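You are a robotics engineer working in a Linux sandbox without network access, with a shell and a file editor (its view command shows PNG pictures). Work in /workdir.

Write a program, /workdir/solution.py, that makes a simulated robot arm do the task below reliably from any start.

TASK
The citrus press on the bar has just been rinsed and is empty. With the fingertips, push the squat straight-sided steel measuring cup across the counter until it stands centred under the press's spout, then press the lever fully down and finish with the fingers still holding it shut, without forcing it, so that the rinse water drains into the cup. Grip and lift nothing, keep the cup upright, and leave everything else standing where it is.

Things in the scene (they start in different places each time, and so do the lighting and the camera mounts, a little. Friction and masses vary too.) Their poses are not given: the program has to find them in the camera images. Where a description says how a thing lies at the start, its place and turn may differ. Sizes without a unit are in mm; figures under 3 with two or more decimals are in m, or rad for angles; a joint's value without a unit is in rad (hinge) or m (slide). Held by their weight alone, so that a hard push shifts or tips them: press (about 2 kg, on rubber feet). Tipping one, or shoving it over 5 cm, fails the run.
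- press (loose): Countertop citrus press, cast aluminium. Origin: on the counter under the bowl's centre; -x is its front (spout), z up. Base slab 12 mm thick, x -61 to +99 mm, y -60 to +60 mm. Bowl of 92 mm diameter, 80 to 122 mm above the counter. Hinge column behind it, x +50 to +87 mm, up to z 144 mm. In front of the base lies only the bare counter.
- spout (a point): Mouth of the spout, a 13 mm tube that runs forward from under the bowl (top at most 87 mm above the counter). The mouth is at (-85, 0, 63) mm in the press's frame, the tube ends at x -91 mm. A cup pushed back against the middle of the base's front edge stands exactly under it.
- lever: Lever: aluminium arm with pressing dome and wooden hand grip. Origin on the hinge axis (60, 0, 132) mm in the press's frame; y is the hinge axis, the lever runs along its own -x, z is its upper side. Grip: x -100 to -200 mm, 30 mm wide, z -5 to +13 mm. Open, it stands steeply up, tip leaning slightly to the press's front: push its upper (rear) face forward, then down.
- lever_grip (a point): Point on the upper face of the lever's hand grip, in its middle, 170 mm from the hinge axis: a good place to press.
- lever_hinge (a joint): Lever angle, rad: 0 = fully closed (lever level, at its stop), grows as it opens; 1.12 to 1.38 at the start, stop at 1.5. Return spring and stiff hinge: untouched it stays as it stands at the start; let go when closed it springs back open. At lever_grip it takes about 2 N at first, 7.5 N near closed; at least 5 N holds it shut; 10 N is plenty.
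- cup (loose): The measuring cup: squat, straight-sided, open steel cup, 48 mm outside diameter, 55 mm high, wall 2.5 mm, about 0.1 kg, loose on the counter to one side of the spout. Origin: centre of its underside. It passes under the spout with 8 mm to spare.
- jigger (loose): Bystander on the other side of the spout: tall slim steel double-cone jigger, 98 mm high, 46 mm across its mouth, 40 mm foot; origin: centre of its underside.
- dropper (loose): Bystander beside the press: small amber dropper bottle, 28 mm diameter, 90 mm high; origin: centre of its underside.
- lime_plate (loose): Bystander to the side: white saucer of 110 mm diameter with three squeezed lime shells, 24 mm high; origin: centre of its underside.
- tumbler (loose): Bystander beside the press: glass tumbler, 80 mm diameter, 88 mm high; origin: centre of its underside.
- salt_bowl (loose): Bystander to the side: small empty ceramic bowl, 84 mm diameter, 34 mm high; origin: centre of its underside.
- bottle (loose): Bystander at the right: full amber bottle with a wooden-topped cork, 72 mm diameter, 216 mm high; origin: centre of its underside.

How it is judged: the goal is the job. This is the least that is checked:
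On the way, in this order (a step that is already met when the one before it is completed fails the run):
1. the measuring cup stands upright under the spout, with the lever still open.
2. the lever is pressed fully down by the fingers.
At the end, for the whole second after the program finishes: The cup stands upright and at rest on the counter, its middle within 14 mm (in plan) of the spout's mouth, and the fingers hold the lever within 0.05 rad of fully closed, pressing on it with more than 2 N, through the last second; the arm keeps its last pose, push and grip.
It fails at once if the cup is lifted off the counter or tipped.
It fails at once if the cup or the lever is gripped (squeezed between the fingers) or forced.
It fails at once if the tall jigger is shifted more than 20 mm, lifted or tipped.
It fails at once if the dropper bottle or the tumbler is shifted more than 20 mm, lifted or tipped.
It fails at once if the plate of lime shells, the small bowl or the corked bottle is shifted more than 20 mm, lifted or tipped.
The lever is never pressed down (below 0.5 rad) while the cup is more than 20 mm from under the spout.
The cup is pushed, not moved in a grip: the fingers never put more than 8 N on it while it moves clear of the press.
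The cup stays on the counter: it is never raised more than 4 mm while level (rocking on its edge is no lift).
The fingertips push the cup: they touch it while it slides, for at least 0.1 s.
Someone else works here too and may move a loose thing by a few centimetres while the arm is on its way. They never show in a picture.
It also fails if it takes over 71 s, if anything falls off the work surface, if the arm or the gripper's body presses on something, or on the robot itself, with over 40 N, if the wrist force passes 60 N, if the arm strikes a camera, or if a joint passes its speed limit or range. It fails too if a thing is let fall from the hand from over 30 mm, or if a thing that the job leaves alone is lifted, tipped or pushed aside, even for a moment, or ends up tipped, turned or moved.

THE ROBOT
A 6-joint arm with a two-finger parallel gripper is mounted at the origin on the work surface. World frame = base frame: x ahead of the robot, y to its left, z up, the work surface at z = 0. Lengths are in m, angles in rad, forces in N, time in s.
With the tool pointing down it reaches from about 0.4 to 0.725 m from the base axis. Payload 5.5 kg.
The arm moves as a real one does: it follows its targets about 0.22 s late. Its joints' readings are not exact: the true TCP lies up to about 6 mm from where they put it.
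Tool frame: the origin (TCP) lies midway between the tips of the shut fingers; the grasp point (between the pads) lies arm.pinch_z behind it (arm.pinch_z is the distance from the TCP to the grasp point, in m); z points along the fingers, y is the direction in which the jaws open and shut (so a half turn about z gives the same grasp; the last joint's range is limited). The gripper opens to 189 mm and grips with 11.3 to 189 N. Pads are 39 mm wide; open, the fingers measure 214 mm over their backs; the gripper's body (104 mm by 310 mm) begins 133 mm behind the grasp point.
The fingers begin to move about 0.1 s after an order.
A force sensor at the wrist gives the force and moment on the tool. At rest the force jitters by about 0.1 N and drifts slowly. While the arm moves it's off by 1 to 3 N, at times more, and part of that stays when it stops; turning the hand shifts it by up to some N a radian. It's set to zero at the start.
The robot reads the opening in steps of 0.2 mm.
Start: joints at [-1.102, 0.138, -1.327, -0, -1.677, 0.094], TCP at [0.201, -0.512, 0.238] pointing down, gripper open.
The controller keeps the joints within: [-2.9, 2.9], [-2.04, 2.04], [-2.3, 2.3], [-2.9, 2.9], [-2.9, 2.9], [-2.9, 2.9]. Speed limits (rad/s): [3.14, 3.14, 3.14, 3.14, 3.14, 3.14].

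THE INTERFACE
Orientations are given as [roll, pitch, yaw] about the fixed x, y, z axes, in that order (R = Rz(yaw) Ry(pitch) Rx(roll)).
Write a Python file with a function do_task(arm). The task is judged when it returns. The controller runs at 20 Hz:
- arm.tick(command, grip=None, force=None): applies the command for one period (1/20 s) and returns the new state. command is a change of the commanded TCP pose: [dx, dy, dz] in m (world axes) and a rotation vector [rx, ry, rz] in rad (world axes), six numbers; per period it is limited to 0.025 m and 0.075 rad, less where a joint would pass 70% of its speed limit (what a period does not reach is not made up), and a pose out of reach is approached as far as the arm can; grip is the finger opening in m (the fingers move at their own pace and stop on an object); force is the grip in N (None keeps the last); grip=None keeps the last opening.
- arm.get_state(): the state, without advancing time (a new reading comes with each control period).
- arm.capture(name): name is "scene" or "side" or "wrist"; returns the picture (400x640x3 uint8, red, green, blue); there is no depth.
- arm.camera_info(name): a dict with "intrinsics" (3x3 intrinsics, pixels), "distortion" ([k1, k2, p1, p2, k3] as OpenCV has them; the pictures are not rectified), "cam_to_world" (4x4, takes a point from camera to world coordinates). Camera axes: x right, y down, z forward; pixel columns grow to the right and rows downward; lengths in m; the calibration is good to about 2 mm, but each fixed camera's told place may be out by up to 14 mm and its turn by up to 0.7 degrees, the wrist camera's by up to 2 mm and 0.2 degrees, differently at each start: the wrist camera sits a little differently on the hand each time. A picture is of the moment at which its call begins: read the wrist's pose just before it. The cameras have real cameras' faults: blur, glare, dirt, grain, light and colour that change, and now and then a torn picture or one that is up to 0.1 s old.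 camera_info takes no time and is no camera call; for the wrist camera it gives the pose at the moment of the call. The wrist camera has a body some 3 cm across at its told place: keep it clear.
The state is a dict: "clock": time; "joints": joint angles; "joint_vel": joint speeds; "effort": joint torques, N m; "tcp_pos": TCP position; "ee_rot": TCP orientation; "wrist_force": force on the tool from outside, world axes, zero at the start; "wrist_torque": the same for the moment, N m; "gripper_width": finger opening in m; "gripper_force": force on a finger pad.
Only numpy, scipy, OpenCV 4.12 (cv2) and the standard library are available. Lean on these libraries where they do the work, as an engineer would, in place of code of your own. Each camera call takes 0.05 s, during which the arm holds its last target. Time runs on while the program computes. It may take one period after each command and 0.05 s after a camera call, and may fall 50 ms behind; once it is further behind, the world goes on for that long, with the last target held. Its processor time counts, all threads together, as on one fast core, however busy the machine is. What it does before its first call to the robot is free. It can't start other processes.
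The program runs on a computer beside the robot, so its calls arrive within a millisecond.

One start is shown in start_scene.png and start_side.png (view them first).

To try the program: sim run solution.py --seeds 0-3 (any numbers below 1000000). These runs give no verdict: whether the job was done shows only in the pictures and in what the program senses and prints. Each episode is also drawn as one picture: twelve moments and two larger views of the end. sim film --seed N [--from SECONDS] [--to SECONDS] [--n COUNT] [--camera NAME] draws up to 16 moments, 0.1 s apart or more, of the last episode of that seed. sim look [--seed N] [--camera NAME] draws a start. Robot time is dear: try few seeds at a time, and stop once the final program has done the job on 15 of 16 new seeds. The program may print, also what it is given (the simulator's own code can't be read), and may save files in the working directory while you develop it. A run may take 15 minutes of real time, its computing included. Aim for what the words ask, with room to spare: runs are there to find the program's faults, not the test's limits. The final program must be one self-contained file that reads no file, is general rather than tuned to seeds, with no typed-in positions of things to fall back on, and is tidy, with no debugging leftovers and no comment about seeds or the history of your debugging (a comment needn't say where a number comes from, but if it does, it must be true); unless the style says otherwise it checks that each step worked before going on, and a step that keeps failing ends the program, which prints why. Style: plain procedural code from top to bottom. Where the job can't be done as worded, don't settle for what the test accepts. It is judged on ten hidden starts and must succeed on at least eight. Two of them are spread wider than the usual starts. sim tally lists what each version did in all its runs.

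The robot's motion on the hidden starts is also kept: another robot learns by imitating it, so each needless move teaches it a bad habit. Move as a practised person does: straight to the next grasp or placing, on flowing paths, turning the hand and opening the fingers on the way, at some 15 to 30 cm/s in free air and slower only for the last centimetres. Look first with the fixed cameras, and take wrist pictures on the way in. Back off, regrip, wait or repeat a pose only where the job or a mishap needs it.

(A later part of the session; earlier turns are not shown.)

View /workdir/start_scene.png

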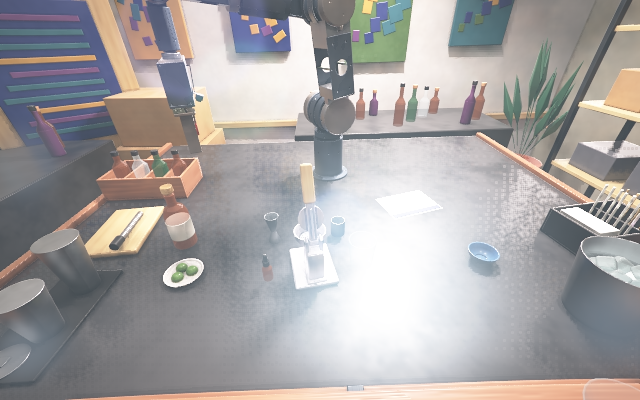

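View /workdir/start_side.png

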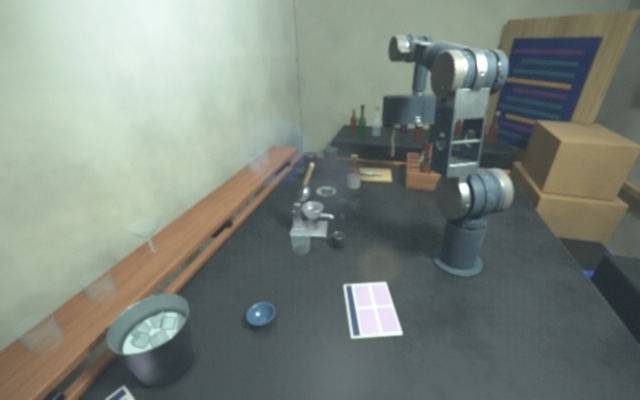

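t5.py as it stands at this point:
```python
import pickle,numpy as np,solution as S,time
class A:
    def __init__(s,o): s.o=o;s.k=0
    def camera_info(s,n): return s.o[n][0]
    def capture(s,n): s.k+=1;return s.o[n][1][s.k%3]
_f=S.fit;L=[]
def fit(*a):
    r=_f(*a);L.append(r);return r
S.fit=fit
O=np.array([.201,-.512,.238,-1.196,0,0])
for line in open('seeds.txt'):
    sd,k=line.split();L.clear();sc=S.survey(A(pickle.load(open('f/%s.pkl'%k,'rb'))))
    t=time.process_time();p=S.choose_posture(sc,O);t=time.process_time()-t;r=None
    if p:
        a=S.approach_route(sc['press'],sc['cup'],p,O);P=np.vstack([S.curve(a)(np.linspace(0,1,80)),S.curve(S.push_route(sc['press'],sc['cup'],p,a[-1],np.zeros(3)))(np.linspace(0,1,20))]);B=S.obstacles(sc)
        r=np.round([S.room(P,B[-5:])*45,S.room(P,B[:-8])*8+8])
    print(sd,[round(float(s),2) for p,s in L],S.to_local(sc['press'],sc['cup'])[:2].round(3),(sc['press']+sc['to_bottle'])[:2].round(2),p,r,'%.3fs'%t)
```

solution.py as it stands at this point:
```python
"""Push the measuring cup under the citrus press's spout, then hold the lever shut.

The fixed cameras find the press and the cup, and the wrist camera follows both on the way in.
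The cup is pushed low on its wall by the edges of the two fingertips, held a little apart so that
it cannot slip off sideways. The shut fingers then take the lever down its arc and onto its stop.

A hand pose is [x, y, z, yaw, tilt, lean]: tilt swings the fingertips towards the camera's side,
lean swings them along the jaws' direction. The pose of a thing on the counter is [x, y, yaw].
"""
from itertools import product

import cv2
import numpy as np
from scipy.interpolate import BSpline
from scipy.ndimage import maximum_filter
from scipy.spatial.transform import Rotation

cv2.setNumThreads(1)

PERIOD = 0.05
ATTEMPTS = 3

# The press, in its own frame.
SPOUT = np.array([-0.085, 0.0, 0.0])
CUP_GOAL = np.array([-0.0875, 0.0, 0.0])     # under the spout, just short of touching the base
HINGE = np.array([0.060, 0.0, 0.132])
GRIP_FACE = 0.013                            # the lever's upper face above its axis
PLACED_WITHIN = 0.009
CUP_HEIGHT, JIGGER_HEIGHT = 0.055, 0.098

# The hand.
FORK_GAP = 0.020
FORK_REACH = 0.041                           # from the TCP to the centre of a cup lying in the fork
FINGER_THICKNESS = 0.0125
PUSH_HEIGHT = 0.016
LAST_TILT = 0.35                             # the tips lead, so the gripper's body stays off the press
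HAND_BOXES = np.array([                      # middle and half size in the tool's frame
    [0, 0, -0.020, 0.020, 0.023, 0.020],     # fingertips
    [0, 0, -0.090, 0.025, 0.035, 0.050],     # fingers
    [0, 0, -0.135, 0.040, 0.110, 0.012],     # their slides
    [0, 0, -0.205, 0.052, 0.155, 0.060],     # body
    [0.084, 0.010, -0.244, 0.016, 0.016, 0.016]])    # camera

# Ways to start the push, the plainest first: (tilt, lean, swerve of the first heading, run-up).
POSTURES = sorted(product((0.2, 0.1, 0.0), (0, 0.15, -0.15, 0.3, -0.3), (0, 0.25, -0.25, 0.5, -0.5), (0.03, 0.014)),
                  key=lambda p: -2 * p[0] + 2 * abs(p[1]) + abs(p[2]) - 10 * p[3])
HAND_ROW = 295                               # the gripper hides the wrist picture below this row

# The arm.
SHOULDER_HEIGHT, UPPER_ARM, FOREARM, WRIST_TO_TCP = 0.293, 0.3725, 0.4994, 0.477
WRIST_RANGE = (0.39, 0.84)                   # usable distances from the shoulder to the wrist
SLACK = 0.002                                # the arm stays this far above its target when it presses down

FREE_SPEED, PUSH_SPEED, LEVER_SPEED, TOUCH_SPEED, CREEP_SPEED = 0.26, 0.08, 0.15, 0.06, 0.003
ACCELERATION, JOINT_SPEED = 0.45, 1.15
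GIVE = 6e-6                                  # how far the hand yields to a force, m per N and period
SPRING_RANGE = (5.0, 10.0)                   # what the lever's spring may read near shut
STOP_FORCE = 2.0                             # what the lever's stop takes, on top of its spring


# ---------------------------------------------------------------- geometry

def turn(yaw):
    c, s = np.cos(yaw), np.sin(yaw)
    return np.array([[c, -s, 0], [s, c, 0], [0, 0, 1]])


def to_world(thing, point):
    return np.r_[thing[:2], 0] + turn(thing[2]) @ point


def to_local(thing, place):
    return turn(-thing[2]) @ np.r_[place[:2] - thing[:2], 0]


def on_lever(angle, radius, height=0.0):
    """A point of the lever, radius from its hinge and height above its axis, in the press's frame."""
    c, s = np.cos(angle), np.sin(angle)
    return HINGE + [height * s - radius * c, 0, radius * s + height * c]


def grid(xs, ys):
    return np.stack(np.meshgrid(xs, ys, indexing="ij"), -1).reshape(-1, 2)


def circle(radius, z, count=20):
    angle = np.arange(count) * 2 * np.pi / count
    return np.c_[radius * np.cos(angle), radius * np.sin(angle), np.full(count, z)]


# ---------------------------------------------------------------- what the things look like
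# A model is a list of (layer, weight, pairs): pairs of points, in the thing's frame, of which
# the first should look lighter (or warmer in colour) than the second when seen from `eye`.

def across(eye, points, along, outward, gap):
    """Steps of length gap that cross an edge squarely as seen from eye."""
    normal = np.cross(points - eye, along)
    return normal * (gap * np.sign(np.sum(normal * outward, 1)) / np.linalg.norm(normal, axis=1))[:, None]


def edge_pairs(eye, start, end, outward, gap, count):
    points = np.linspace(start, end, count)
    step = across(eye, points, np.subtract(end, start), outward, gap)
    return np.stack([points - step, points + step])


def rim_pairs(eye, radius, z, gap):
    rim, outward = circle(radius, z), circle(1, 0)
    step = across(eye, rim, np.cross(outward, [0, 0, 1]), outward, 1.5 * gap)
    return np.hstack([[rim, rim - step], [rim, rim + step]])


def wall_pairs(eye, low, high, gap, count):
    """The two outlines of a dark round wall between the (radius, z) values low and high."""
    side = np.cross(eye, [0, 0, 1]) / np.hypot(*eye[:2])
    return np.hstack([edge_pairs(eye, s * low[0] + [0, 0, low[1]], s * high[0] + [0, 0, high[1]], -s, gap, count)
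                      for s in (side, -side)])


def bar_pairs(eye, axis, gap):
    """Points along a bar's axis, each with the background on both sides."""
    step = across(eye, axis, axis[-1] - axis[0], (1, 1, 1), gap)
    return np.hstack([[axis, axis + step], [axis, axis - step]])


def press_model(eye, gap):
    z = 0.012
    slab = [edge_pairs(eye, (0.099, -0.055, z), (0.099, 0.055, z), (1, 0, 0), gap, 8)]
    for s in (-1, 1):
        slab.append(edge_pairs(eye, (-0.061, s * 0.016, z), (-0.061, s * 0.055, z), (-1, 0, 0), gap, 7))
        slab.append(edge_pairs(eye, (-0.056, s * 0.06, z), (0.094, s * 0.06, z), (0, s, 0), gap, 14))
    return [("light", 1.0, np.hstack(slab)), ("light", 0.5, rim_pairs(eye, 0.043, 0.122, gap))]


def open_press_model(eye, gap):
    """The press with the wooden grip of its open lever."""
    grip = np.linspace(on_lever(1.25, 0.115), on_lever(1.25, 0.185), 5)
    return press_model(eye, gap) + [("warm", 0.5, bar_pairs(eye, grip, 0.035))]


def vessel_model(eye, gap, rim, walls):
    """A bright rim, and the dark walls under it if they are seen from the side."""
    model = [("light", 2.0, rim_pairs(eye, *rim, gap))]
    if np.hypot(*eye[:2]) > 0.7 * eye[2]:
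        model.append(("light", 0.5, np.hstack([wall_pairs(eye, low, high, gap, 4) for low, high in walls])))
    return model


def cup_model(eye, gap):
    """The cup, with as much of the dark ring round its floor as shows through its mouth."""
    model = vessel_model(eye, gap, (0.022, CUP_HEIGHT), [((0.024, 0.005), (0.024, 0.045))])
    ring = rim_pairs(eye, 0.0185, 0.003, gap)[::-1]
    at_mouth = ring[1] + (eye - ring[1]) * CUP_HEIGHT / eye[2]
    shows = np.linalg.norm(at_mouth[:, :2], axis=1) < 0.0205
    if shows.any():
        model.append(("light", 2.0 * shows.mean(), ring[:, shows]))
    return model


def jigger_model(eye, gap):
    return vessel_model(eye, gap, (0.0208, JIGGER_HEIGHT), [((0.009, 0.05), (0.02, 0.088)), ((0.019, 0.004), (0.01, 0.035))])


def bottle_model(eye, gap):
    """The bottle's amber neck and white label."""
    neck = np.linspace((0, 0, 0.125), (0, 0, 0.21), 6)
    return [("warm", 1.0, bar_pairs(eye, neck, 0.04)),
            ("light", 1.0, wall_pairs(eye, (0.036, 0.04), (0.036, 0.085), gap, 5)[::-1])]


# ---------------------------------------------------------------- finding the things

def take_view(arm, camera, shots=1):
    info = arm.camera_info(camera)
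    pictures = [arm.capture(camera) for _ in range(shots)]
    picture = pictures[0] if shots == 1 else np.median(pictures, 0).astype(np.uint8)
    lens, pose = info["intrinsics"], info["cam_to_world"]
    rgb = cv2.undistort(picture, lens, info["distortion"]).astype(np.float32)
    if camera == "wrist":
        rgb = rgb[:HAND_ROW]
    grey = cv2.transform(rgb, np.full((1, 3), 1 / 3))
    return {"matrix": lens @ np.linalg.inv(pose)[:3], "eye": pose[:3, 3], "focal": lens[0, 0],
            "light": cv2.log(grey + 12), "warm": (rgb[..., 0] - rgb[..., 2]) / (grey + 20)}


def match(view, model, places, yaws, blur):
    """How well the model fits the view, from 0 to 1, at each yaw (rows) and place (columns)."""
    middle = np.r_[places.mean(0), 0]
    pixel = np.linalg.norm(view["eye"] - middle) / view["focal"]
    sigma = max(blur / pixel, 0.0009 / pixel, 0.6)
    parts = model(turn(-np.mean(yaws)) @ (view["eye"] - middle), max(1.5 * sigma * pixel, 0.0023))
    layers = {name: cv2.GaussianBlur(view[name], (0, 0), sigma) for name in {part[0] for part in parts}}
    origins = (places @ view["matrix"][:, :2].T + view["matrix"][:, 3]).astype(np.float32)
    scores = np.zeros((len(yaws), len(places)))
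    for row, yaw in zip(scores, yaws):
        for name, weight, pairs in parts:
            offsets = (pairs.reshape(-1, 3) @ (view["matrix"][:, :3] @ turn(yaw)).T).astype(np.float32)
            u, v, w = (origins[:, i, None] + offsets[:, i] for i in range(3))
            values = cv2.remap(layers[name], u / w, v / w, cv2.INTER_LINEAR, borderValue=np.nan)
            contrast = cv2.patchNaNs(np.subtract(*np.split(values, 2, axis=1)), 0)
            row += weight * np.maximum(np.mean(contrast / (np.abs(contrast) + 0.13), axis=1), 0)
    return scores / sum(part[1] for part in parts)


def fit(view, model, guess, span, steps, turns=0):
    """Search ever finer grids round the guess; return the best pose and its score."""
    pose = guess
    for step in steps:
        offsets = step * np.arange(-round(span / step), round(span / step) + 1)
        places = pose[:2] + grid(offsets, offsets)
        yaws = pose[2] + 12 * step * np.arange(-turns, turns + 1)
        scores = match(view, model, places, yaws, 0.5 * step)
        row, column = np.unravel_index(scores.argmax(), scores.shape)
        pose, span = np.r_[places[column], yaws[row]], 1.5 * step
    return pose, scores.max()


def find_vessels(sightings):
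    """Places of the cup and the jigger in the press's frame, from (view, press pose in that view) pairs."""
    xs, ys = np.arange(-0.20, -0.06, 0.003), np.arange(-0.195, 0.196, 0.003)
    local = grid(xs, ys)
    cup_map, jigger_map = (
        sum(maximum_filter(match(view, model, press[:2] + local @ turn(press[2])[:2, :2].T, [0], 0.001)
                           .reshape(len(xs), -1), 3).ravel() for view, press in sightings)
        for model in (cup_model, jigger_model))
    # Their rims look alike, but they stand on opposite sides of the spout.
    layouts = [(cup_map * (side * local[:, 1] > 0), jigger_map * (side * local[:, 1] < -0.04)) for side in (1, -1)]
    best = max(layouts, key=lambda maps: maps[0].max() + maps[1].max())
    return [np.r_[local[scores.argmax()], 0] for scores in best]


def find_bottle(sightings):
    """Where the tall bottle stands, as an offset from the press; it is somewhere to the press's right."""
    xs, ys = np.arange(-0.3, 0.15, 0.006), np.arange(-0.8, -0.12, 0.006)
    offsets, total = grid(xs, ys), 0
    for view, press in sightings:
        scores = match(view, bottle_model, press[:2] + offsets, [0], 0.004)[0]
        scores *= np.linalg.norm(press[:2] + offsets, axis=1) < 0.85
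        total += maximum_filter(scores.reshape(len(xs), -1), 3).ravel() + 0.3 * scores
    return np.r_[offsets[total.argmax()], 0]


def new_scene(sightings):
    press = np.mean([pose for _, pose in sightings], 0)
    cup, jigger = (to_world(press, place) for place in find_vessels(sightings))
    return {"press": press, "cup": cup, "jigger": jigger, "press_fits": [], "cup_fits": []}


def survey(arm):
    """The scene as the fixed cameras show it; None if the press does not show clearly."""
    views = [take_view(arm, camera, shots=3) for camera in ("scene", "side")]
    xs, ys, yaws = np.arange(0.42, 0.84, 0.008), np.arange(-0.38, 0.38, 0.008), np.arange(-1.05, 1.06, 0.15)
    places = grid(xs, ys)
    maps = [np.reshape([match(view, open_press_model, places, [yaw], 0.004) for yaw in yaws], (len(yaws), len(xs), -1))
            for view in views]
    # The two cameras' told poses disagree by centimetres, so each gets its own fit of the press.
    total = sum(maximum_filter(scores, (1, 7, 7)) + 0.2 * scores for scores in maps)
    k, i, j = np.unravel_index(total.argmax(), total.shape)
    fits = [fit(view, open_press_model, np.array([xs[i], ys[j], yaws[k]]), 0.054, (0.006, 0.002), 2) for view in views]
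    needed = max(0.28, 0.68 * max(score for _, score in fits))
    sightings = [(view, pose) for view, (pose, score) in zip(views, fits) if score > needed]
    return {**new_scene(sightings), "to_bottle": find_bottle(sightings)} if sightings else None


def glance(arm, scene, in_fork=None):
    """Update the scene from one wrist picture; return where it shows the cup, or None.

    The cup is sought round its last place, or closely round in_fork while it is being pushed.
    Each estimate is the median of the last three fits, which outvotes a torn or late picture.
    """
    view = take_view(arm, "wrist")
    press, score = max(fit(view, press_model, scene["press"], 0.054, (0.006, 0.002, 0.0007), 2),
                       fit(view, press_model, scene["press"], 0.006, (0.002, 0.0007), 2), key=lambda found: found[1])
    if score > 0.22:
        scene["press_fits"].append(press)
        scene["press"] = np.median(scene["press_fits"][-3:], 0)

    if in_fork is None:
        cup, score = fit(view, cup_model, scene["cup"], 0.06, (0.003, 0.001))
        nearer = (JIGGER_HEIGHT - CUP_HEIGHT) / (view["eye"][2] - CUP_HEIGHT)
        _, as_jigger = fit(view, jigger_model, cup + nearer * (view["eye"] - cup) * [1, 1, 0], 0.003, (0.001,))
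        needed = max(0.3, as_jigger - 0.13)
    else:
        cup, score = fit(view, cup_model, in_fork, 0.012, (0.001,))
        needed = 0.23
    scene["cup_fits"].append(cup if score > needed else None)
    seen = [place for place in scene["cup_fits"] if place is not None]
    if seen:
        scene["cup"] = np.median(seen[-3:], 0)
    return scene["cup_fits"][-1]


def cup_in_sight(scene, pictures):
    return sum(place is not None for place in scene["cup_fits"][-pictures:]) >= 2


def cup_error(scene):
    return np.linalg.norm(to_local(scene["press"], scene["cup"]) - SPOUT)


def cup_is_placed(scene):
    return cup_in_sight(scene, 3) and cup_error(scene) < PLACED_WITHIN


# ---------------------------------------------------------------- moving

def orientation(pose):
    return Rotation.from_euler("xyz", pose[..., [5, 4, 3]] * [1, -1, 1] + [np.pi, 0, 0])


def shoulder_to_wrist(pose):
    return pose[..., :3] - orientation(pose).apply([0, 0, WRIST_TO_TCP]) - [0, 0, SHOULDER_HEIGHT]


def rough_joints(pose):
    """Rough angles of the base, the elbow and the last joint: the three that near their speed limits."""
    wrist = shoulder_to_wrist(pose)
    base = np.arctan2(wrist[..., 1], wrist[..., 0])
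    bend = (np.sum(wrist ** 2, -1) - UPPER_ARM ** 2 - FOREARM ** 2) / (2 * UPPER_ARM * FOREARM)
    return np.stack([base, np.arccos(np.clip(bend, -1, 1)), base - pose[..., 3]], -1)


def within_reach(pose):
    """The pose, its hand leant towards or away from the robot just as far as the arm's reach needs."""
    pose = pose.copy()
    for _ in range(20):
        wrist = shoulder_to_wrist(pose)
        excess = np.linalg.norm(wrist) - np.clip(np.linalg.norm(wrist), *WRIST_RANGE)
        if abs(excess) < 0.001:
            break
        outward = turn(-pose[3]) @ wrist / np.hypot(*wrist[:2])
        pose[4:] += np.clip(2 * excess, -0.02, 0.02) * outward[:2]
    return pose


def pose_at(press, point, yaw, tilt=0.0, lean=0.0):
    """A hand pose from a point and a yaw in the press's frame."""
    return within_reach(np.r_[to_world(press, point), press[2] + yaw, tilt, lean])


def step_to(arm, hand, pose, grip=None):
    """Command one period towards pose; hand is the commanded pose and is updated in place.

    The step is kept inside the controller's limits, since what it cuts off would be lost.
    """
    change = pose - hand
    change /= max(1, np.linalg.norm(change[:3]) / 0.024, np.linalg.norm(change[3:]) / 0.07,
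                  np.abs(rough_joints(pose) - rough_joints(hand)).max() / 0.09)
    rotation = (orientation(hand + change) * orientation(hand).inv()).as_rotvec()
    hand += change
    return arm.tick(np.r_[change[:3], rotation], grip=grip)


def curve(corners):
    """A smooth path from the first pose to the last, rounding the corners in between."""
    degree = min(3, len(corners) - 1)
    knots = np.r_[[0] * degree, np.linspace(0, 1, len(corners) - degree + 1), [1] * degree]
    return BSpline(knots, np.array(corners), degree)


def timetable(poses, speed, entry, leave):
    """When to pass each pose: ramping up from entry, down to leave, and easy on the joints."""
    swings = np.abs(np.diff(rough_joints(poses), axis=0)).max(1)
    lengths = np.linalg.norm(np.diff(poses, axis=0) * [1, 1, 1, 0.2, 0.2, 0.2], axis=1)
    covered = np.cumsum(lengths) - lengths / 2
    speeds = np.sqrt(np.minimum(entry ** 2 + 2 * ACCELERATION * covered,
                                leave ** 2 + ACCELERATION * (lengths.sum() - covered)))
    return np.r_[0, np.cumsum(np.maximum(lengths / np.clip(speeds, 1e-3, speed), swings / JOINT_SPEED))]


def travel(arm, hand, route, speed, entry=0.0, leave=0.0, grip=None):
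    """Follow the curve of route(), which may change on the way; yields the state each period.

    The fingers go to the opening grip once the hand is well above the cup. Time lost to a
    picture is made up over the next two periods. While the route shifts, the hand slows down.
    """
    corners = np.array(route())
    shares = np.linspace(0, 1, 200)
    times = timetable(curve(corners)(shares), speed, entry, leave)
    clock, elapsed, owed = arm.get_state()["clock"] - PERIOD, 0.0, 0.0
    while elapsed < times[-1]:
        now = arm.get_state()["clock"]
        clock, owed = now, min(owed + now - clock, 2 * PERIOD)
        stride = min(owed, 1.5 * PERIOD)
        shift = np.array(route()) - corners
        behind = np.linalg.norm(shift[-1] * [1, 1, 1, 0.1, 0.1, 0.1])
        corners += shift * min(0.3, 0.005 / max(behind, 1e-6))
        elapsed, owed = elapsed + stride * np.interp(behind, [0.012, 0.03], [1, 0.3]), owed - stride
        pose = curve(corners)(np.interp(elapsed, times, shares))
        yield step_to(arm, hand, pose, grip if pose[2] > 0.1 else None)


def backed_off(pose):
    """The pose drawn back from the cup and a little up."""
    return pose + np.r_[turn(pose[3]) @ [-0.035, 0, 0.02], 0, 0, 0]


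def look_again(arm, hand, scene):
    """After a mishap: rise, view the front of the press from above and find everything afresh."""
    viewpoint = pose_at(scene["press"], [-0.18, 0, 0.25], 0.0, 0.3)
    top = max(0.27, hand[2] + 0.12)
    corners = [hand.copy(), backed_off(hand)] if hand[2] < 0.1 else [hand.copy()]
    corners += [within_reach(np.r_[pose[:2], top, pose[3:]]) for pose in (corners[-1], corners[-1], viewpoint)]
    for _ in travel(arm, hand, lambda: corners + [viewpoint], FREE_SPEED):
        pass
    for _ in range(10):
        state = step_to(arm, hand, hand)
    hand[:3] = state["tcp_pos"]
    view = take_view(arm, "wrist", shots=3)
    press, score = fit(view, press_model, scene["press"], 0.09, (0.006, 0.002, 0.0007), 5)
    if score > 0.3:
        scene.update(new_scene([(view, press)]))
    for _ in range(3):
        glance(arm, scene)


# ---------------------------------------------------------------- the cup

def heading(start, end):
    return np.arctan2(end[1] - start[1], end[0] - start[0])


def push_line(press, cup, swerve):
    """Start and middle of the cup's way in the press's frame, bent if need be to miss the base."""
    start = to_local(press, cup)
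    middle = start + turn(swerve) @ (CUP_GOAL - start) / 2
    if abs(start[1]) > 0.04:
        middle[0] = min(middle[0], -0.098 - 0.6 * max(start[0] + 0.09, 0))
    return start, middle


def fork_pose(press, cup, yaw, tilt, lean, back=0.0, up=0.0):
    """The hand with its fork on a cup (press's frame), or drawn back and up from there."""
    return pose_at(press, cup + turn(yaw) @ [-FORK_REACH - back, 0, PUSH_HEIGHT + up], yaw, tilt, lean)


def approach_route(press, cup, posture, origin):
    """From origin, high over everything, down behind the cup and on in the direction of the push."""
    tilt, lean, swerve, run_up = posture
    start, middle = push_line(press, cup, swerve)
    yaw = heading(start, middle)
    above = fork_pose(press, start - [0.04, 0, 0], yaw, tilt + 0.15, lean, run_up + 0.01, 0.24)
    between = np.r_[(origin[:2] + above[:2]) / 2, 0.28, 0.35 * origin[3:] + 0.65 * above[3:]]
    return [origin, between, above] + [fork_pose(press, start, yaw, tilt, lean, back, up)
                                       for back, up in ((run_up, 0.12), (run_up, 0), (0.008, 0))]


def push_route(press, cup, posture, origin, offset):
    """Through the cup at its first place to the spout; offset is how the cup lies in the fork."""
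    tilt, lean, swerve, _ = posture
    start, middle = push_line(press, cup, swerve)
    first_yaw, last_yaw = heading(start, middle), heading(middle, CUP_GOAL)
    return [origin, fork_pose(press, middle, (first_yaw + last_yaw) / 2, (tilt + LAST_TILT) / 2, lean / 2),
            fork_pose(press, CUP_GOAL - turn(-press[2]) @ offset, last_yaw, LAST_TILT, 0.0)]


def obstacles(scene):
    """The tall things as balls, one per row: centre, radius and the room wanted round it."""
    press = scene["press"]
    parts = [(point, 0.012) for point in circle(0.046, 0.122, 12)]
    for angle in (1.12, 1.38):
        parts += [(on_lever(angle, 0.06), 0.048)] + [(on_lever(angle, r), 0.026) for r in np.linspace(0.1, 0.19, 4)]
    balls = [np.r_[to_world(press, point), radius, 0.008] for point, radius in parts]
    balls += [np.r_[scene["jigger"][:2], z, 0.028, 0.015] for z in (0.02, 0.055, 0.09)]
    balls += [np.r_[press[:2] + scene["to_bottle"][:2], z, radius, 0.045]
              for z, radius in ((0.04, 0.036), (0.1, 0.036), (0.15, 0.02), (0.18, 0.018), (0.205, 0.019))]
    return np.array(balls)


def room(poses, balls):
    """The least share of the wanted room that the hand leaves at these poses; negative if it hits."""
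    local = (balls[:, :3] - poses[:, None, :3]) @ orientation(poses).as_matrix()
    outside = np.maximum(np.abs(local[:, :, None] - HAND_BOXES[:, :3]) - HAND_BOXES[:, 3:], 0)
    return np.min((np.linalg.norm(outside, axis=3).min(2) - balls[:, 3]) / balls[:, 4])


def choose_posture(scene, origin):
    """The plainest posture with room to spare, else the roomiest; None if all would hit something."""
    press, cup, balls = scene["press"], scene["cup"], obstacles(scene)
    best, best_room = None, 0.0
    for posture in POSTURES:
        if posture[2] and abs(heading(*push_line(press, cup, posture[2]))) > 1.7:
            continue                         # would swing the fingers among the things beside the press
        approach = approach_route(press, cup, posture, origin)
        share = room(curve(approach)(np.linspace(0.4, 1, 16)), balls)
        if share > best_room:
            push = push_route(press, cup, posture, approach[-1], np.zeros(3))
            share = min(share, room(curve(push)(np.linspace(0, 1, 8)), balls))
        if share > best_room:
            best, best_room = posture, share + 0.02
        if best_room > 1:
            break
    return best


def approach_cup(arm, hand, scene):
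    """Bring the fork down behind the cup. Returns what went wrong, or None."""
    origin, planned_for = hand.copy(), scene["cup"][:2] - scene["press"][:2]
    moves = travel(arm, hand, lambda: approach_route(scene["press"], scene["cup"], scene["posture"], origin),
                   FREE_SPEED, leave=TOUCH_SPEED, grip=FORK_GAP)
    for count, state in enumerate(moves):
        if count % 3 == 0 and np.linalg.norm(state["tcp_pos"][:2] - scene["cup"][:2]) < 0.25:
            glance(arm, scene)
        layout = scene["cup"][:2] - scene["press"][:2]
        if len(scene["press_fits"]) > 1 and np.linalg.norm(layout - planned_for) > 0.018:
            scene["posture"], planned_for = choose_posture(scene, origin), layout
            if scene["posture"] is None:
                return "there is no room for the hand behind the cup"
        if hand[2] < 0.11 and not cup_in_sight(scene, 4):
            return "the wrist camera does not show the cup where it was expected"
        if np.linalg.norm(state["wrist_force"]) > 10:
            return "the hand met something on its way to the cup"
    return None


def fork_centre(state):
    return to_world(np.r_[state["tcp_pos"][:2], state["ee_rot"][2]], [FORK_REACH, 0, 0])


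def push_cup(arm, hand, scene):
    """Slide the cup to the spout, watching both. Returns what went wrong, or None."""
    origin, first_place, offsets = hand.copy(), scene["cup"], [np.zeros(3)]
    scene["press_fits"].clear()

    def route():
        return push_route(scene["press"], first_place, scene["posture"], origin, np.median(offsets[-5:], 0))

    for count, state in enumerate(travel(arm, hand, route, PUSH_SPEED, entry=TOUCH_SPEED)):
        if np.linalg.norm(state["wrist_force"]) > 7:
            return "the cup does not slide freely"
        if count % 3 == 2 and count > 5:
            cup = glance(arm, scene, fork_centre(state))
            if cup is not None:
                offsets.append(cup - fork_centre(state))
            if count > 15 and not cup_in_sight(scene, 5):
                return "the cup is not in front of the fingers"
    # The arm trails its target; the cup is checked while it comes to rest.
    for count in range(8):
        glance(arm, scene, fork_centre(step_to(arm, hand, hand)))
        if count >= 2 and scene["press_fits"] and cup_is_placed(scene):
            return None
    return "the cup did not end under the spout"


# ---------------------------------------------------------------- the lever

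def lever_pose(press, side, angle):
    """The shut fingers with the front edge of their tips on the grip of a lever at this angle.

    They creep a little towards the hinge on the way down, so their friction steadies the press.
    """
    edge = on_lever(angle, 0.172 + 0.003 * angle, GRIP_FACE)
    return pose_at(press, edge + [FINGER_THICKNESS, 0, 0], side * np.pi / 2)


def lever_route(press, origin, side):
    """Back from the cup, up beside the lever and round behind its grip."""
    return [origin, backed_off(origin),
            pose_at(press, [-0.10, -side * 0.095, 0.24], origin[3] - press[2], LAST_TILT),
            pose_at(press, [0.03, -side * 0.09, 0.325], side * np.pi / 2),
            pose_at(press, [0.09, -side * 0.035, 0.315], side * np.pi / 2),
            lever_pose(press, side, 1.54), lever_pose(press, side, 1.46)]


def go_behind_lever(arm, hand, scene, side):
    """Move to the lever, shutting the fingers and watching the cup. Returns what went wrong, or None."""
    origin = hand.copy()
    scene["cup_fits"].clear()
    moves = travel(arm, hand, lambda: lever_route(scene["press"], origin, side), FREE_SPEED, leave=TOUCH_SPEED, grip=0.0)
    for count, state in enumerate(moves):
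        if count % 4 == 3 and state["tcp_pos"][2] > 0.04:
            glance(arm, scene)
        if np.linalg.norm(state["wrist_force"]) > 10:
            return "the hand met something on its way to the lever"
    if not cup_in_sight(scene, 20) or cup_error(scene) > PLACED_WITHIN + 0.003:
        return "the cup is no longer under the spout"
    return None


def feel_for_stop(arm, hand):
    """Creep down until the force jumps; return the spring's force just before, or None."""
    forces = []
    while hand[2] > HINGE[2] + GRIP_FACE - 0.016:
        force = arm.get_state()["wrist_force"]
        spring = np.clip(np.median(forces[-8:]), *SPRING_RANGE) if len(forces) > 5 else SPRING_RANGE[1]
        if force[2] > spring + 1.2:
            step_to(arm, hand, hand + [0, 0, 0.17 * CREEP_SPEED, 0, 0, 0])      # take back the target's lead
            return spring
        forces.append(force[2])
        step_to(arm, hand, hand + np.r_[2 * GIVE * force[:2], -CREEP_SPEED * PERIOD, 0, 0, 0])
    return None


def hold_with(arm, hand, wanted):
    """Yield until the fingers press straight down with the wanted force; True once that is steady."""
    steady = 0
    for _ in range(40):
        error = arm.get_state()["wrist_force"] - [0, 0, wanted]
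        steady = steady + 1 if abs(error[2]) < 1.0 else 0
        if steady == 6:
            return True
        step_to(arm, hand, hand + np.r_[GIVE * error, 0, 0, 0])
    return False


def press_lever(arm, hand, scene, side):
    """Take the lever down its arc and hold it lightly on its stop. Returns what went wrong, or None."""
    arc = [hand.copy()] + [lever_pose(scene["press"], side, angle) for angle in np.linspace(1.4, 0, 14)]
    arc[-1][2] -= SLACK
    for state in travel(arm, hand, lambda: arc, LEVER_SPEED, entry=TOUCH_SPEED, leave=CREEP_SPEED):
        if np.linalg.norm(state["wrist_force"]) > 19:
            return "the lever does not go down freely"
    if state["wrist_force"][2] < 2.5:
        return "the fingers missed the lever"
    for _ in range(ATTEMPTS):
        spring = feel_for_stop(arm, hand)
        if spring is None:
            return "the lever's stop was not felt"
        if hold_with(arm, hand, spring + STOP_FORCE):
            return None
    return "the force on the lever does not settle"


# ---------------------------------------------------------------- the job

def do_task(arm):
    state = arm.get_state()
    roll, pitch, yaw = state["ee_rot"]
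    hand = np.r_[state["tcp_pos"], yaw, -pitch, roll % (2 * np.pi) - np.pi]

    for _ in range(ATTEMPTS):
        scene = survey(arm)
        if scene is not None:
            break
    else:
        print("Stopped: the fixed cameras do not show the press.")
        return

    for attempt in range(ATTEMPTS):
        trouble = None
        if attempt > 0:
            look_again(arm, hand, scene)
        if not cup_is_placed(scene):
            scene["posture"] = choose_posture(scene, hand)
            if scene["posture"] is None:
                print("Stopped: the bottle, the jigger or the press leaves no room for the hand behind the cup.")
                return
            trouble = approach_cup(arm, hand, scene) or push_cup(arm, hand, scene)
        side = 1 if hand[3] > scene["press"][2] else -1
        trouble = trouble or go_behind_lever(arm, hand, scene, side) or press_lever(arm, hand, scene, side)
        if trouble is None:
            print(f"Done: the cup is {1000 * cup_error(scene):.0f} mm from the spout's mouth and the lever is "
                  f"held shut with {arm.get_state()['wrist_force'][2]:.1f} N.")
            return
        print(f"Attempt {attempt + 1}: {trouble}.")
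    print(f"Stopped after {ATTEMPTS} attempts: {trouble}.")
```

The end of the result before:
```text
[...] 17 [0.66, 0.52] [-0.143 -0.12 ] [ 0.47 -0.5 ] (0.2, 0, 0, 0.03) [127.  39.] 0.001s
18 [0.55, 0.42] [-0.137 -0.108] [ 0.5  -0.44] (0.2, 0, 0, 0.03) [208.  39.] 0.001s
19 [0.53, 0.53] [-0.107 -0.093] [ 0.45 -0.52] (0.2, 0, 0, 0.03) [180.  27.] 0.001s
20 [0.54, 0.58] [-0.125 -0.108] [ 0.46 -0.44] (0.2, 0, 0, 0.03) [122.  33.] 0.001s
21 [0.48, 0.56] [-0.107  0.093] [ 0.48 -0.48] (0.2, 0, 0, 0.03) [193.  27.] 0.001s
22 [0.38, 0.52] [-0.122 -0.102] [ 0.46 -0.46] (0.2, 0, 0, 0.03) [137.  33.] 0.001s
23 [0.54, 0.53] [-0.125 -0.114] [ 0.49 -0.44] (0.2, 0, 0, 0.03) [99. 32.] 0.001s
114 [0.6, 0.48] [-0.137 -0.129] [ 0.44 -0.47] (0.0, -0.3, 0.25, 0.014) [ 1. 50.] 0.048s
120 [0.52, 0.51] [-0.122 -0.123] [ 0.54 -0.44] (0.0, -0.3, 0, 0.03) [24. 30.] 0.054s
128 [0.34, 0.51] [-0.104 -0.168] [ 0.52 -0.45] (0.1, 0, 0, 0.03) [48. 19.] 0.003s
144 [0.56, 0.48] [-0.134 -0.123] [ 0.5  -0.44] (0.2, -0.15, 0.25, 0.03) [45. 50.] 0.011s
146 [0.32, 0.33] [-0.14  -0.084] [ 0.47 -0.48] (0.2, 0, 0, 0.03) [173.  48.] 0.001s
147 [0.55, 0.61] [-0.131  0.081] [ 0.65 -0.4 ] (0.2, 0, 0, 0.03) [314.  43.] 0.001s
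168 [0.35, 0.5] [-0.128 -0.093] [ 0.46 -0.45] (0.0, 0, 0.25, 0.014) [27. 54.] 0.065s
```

```bash
cd /workdir; python3 - <<'E'
s=open('/workdir/solution.py').read()
def rep(a,b):
    global s
    assert s.count(a)==1,a
    s=s.replace(a,b)
a=s.index("def press_model");b=s.index("def open_press_model")
s=s[:a]+'''def press_model(eye, gap):
    """The light top of the base slab, inside its bevel, and the bowl's rim."""
    front, rear, side, z = -0.0595, 0.0975, 0.0585, 0.012
    slab = [edge_pairs(eye, (rear, -0.055, z), (rear, 0.055, z), (1, 0, 0), gap, 8)]
    for s in (-1, 1):
        slab.append(edge_pairs(eye, (front, s * 0.016, z), (front, s * 0.055, z), (-1, 0, 0), gap, 7))
        slab.append(edge_pairs(eye, (-0.056, s * side, z), (0.094, s * side, z), (0, s, 0), gap, 14))
    return [("light", 1.0, np.hstack(slab)), ("light", 0.5, rim_pairs(eye, 0.043, 0.122, gap))]


'''+s[b:]
rep("product((0.2, 0.1, 0.0), (0, 0.15, -0.15, 0.3, -0.3), (0, 0.25, -0.25, 0.5, -0.5), (0.03, 0.014))","product((0.2, 0.1, 0, -0.08), (0, 0.15, -0.15, -0.3), (0, 0.25, -0.25, 0.5, -0.5), (0.03, 0.014))")
rep("z, radius, 0.045]","z, radius, 0.04]")
rep('''    return {"matrix": lens''','''    grey -= 0.7 * np.percentile(grey[8:-8:8, 8:-8:8], 2)     # take off the veil of haze and glare
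    grey = np.maximum(grey, 0)
    return {"matrix": lens''')
rep("max(0.28, 0.68 *","max(0.28, 0.64 *")
open('/workdir/solution.py','w').write(s)
E
sed -i 's/B\[-5:\])\*45/B[-5:])*40/' t5.py; python3 t5.py
python3 - <<'E'
import os;os.chdir('/workdir');import sys;sys.path.insert(0,'.')
exec(open('t3.py').read().split('D=[]')[0])
T=[]
for sd in (114,120,168,144):
    log,pics,F=pickle.load(open('r/s%d.pkl'%sd,'rb'))
    for i in (6,8,10):
        n,info,im,st=pics[i];im=cv2.undistort(im,info['intrinsics'],info['distortion'])
        P=info['intrinsics']@np.linalg.inv(info['cam_to_world'])[:3]
        b={114:(.444,-.47),120:(.538,-.44),168:(.46,-.451),144:(.496,-.443)}[sd]
        for q in np.vstack([S.circle(.018,.216,10),S.circle(.036,.095,10)])+[*b,0]:
            h=P@np.r_[q,1];cv2.circle(im,tuple((h[:2]/h[2]).round().astype(int).tolist()),2,(0,255,0),-1)
        T.append(im[:330])
cv2.imwrite('m.png',np.vstack([np.hstack(T[i:i+3]) for i in range(0,12,3)])[...,::-1])
E
```

View /workdir/m.png

```text
0 [0.53, 0.46] [-0.113  0.111] [ 0.51 -0.5 ] (0.2, 0, 0, 0.03) [209.  27.] 0.002s
1 [0.54, 0.59] [-0.14  -0.099] [ 0.51 -0.46] (0.2, 0, 0, 0.03) [155.  43.] 0.002s
2 [0.63, 0.47] [-0.119 -0.105] [ 0.53 -0.45] (0.2, 0, 0, 0.03) [190.  31.] 0.002s
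3 [0.31, 0.47] [-0.122  0.105] [ 0.45 -0.47] (0.2, 0, 0, 0.03) [179.  32.] 0.002s
4 [0.52, 0.43] [-0.134  0.12 ] [ 0.5  -0.49] (0.2, 0, 0, 0.03) [203.  35.] 0.002s
5 [0.62, 0.5] [-0.128  0.093] [ 0.46 -0.51] (0.2, 0, 0, 0.03) [181.  38.] 0.002s
6 [0.56, 0.46] [-0.14  -0.129] [ 0.51 -0.52] (0.2, 0, 0, 0.03) [208.  36.] 0.002s
7 [0.64, 0.59] [-0.122 -0.123] [ 0.48 -0.45] (0.2, 0, 0, 0.03) [179.  30.] 0.001s
8 [0.5, 0.51] [-0.128  0.099] [ 0.48 -0.53] (0.2, 0, 0, 0.03) [196.  36.] 0.002s
9 [0.62, 0.59] [-0.125 -0.111] [ 0.52 -0.48] (0.2, 0, 0, 0.03) [112.  33.] 0.002s
10 [0.52, 0.49] [-0.137  0.102] [ 0.5 -0.4] (0.2, 0, 0, 0.03) [185.  40.] 0.002s
11 [0.56, 0.52] [-0.11   0.078] [ 0.45 -0.47] (0.2, 0, 0, 0.03) [178.  30.] 0.002s
12 [0.62, 0.63] [-0.107 -0.132] [ 0.54 -0.44] (0.2, 0, 0, 0.03) [144.  23.] 0.002s
13 [0.52, 0.48] [-0.11   0.102] [ 0.5  -0.49] (0.2, 0, 0, 0.03) [200.  26.] 0.002s
14 [0.58, 0.58] [-0.119 -0.102] [ 0.54 -0.46] (0.2, 0, 0, 0.03) [53. 31.] 0.001s
15 [0.62, 0.48] [-0.131  0.114] [ 0.53 -0.52] (0.2, 0, 0, 0.03) [222.  35.] 0.002s
16 [0.64, 0.55] [-0.113 -0.123] [ 0.52 -0.47] (0.2, 0, 0, 0.03) [179.  26.] 0.002s
17 [0.68, 0.56] [-0.143 -0.12 ] [ 0.47 -0.5 ] (0.2, 0, 0, 0.03) [127.  39.] 0.002s
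18 [0.61, 0.49] [-0.137 -0.108] [ 0.5  -0.44] (0.2, 0, 0, 0.03) [208.  39.] 0.002s
19 [0.53, 0.54] [-0.107 -0.093] [ 0.45 -0.52] (0.2, 0, 0, 0.03) [180.  27.] 0.002s
20 [0.56, 0.58] [-0.128 -0.105] [ 0.46 -0.44] (0.2, 0, 0, 0.03) [123.  35.] 0.002s
21 [0.53, 0.59] [-0.107  0.09 ] [ 0.48 -0.47] (0.2, 0, 0, 0.03) [193.  27.] 0.002s
22 [0.4, 0.54] [-0.125 -0.102] [ 0.46 -0.46] (0.2, 0, 0, 0.03) [134.  34.] 0.002s
23 [0.55, 0.56] [-0.131 -0.111] [ 0.49 -0.43] (0.2, 0, 0, 0.03) [98. 36.] 0.002s
114 [0.62, 0.54] [-0.137 -0.129] [ 0.45 -0.47] (-0.08, -0.3, 0.25, 0.014) [14. 50.] 0.055s
120 [0.53, 0.55] [-0.122 -0.123] [ 0.54 -0.44] (-0.08, -0.3, 0.25, 0.014) [32. 44.] 0.066s
128 [0.42, 0.56] [-0.119  0.123] [ 0.53 -0.5 ] (0.2, 0, 0, 0.03) [225.  29.] 0.002s
144 [0.6, 0.46] [-0.137 -0.123] [ 0.5  -0.44] (0.2, -0.15, 0.25, 0.03) [44. 52.] 0.013s
146 [0.33, 0.35] [-0.14  -0.087] [ 0.47 -0.48] (0.2, 0, 0, 0.03) [174.  46.] 0.002s
147 [0.58, 0.63] [-0.134  0.078] [ 0.65 -0.4 ] (0.2, 0, 0, 0.03) [315.  46.] 0.002s
168 [0.41, 0.57] [-0.125 -0.096] [ 0.47 -0.44] (-0.08, -0.3, 0, 0.014) [32. 36.] 0.077s
```

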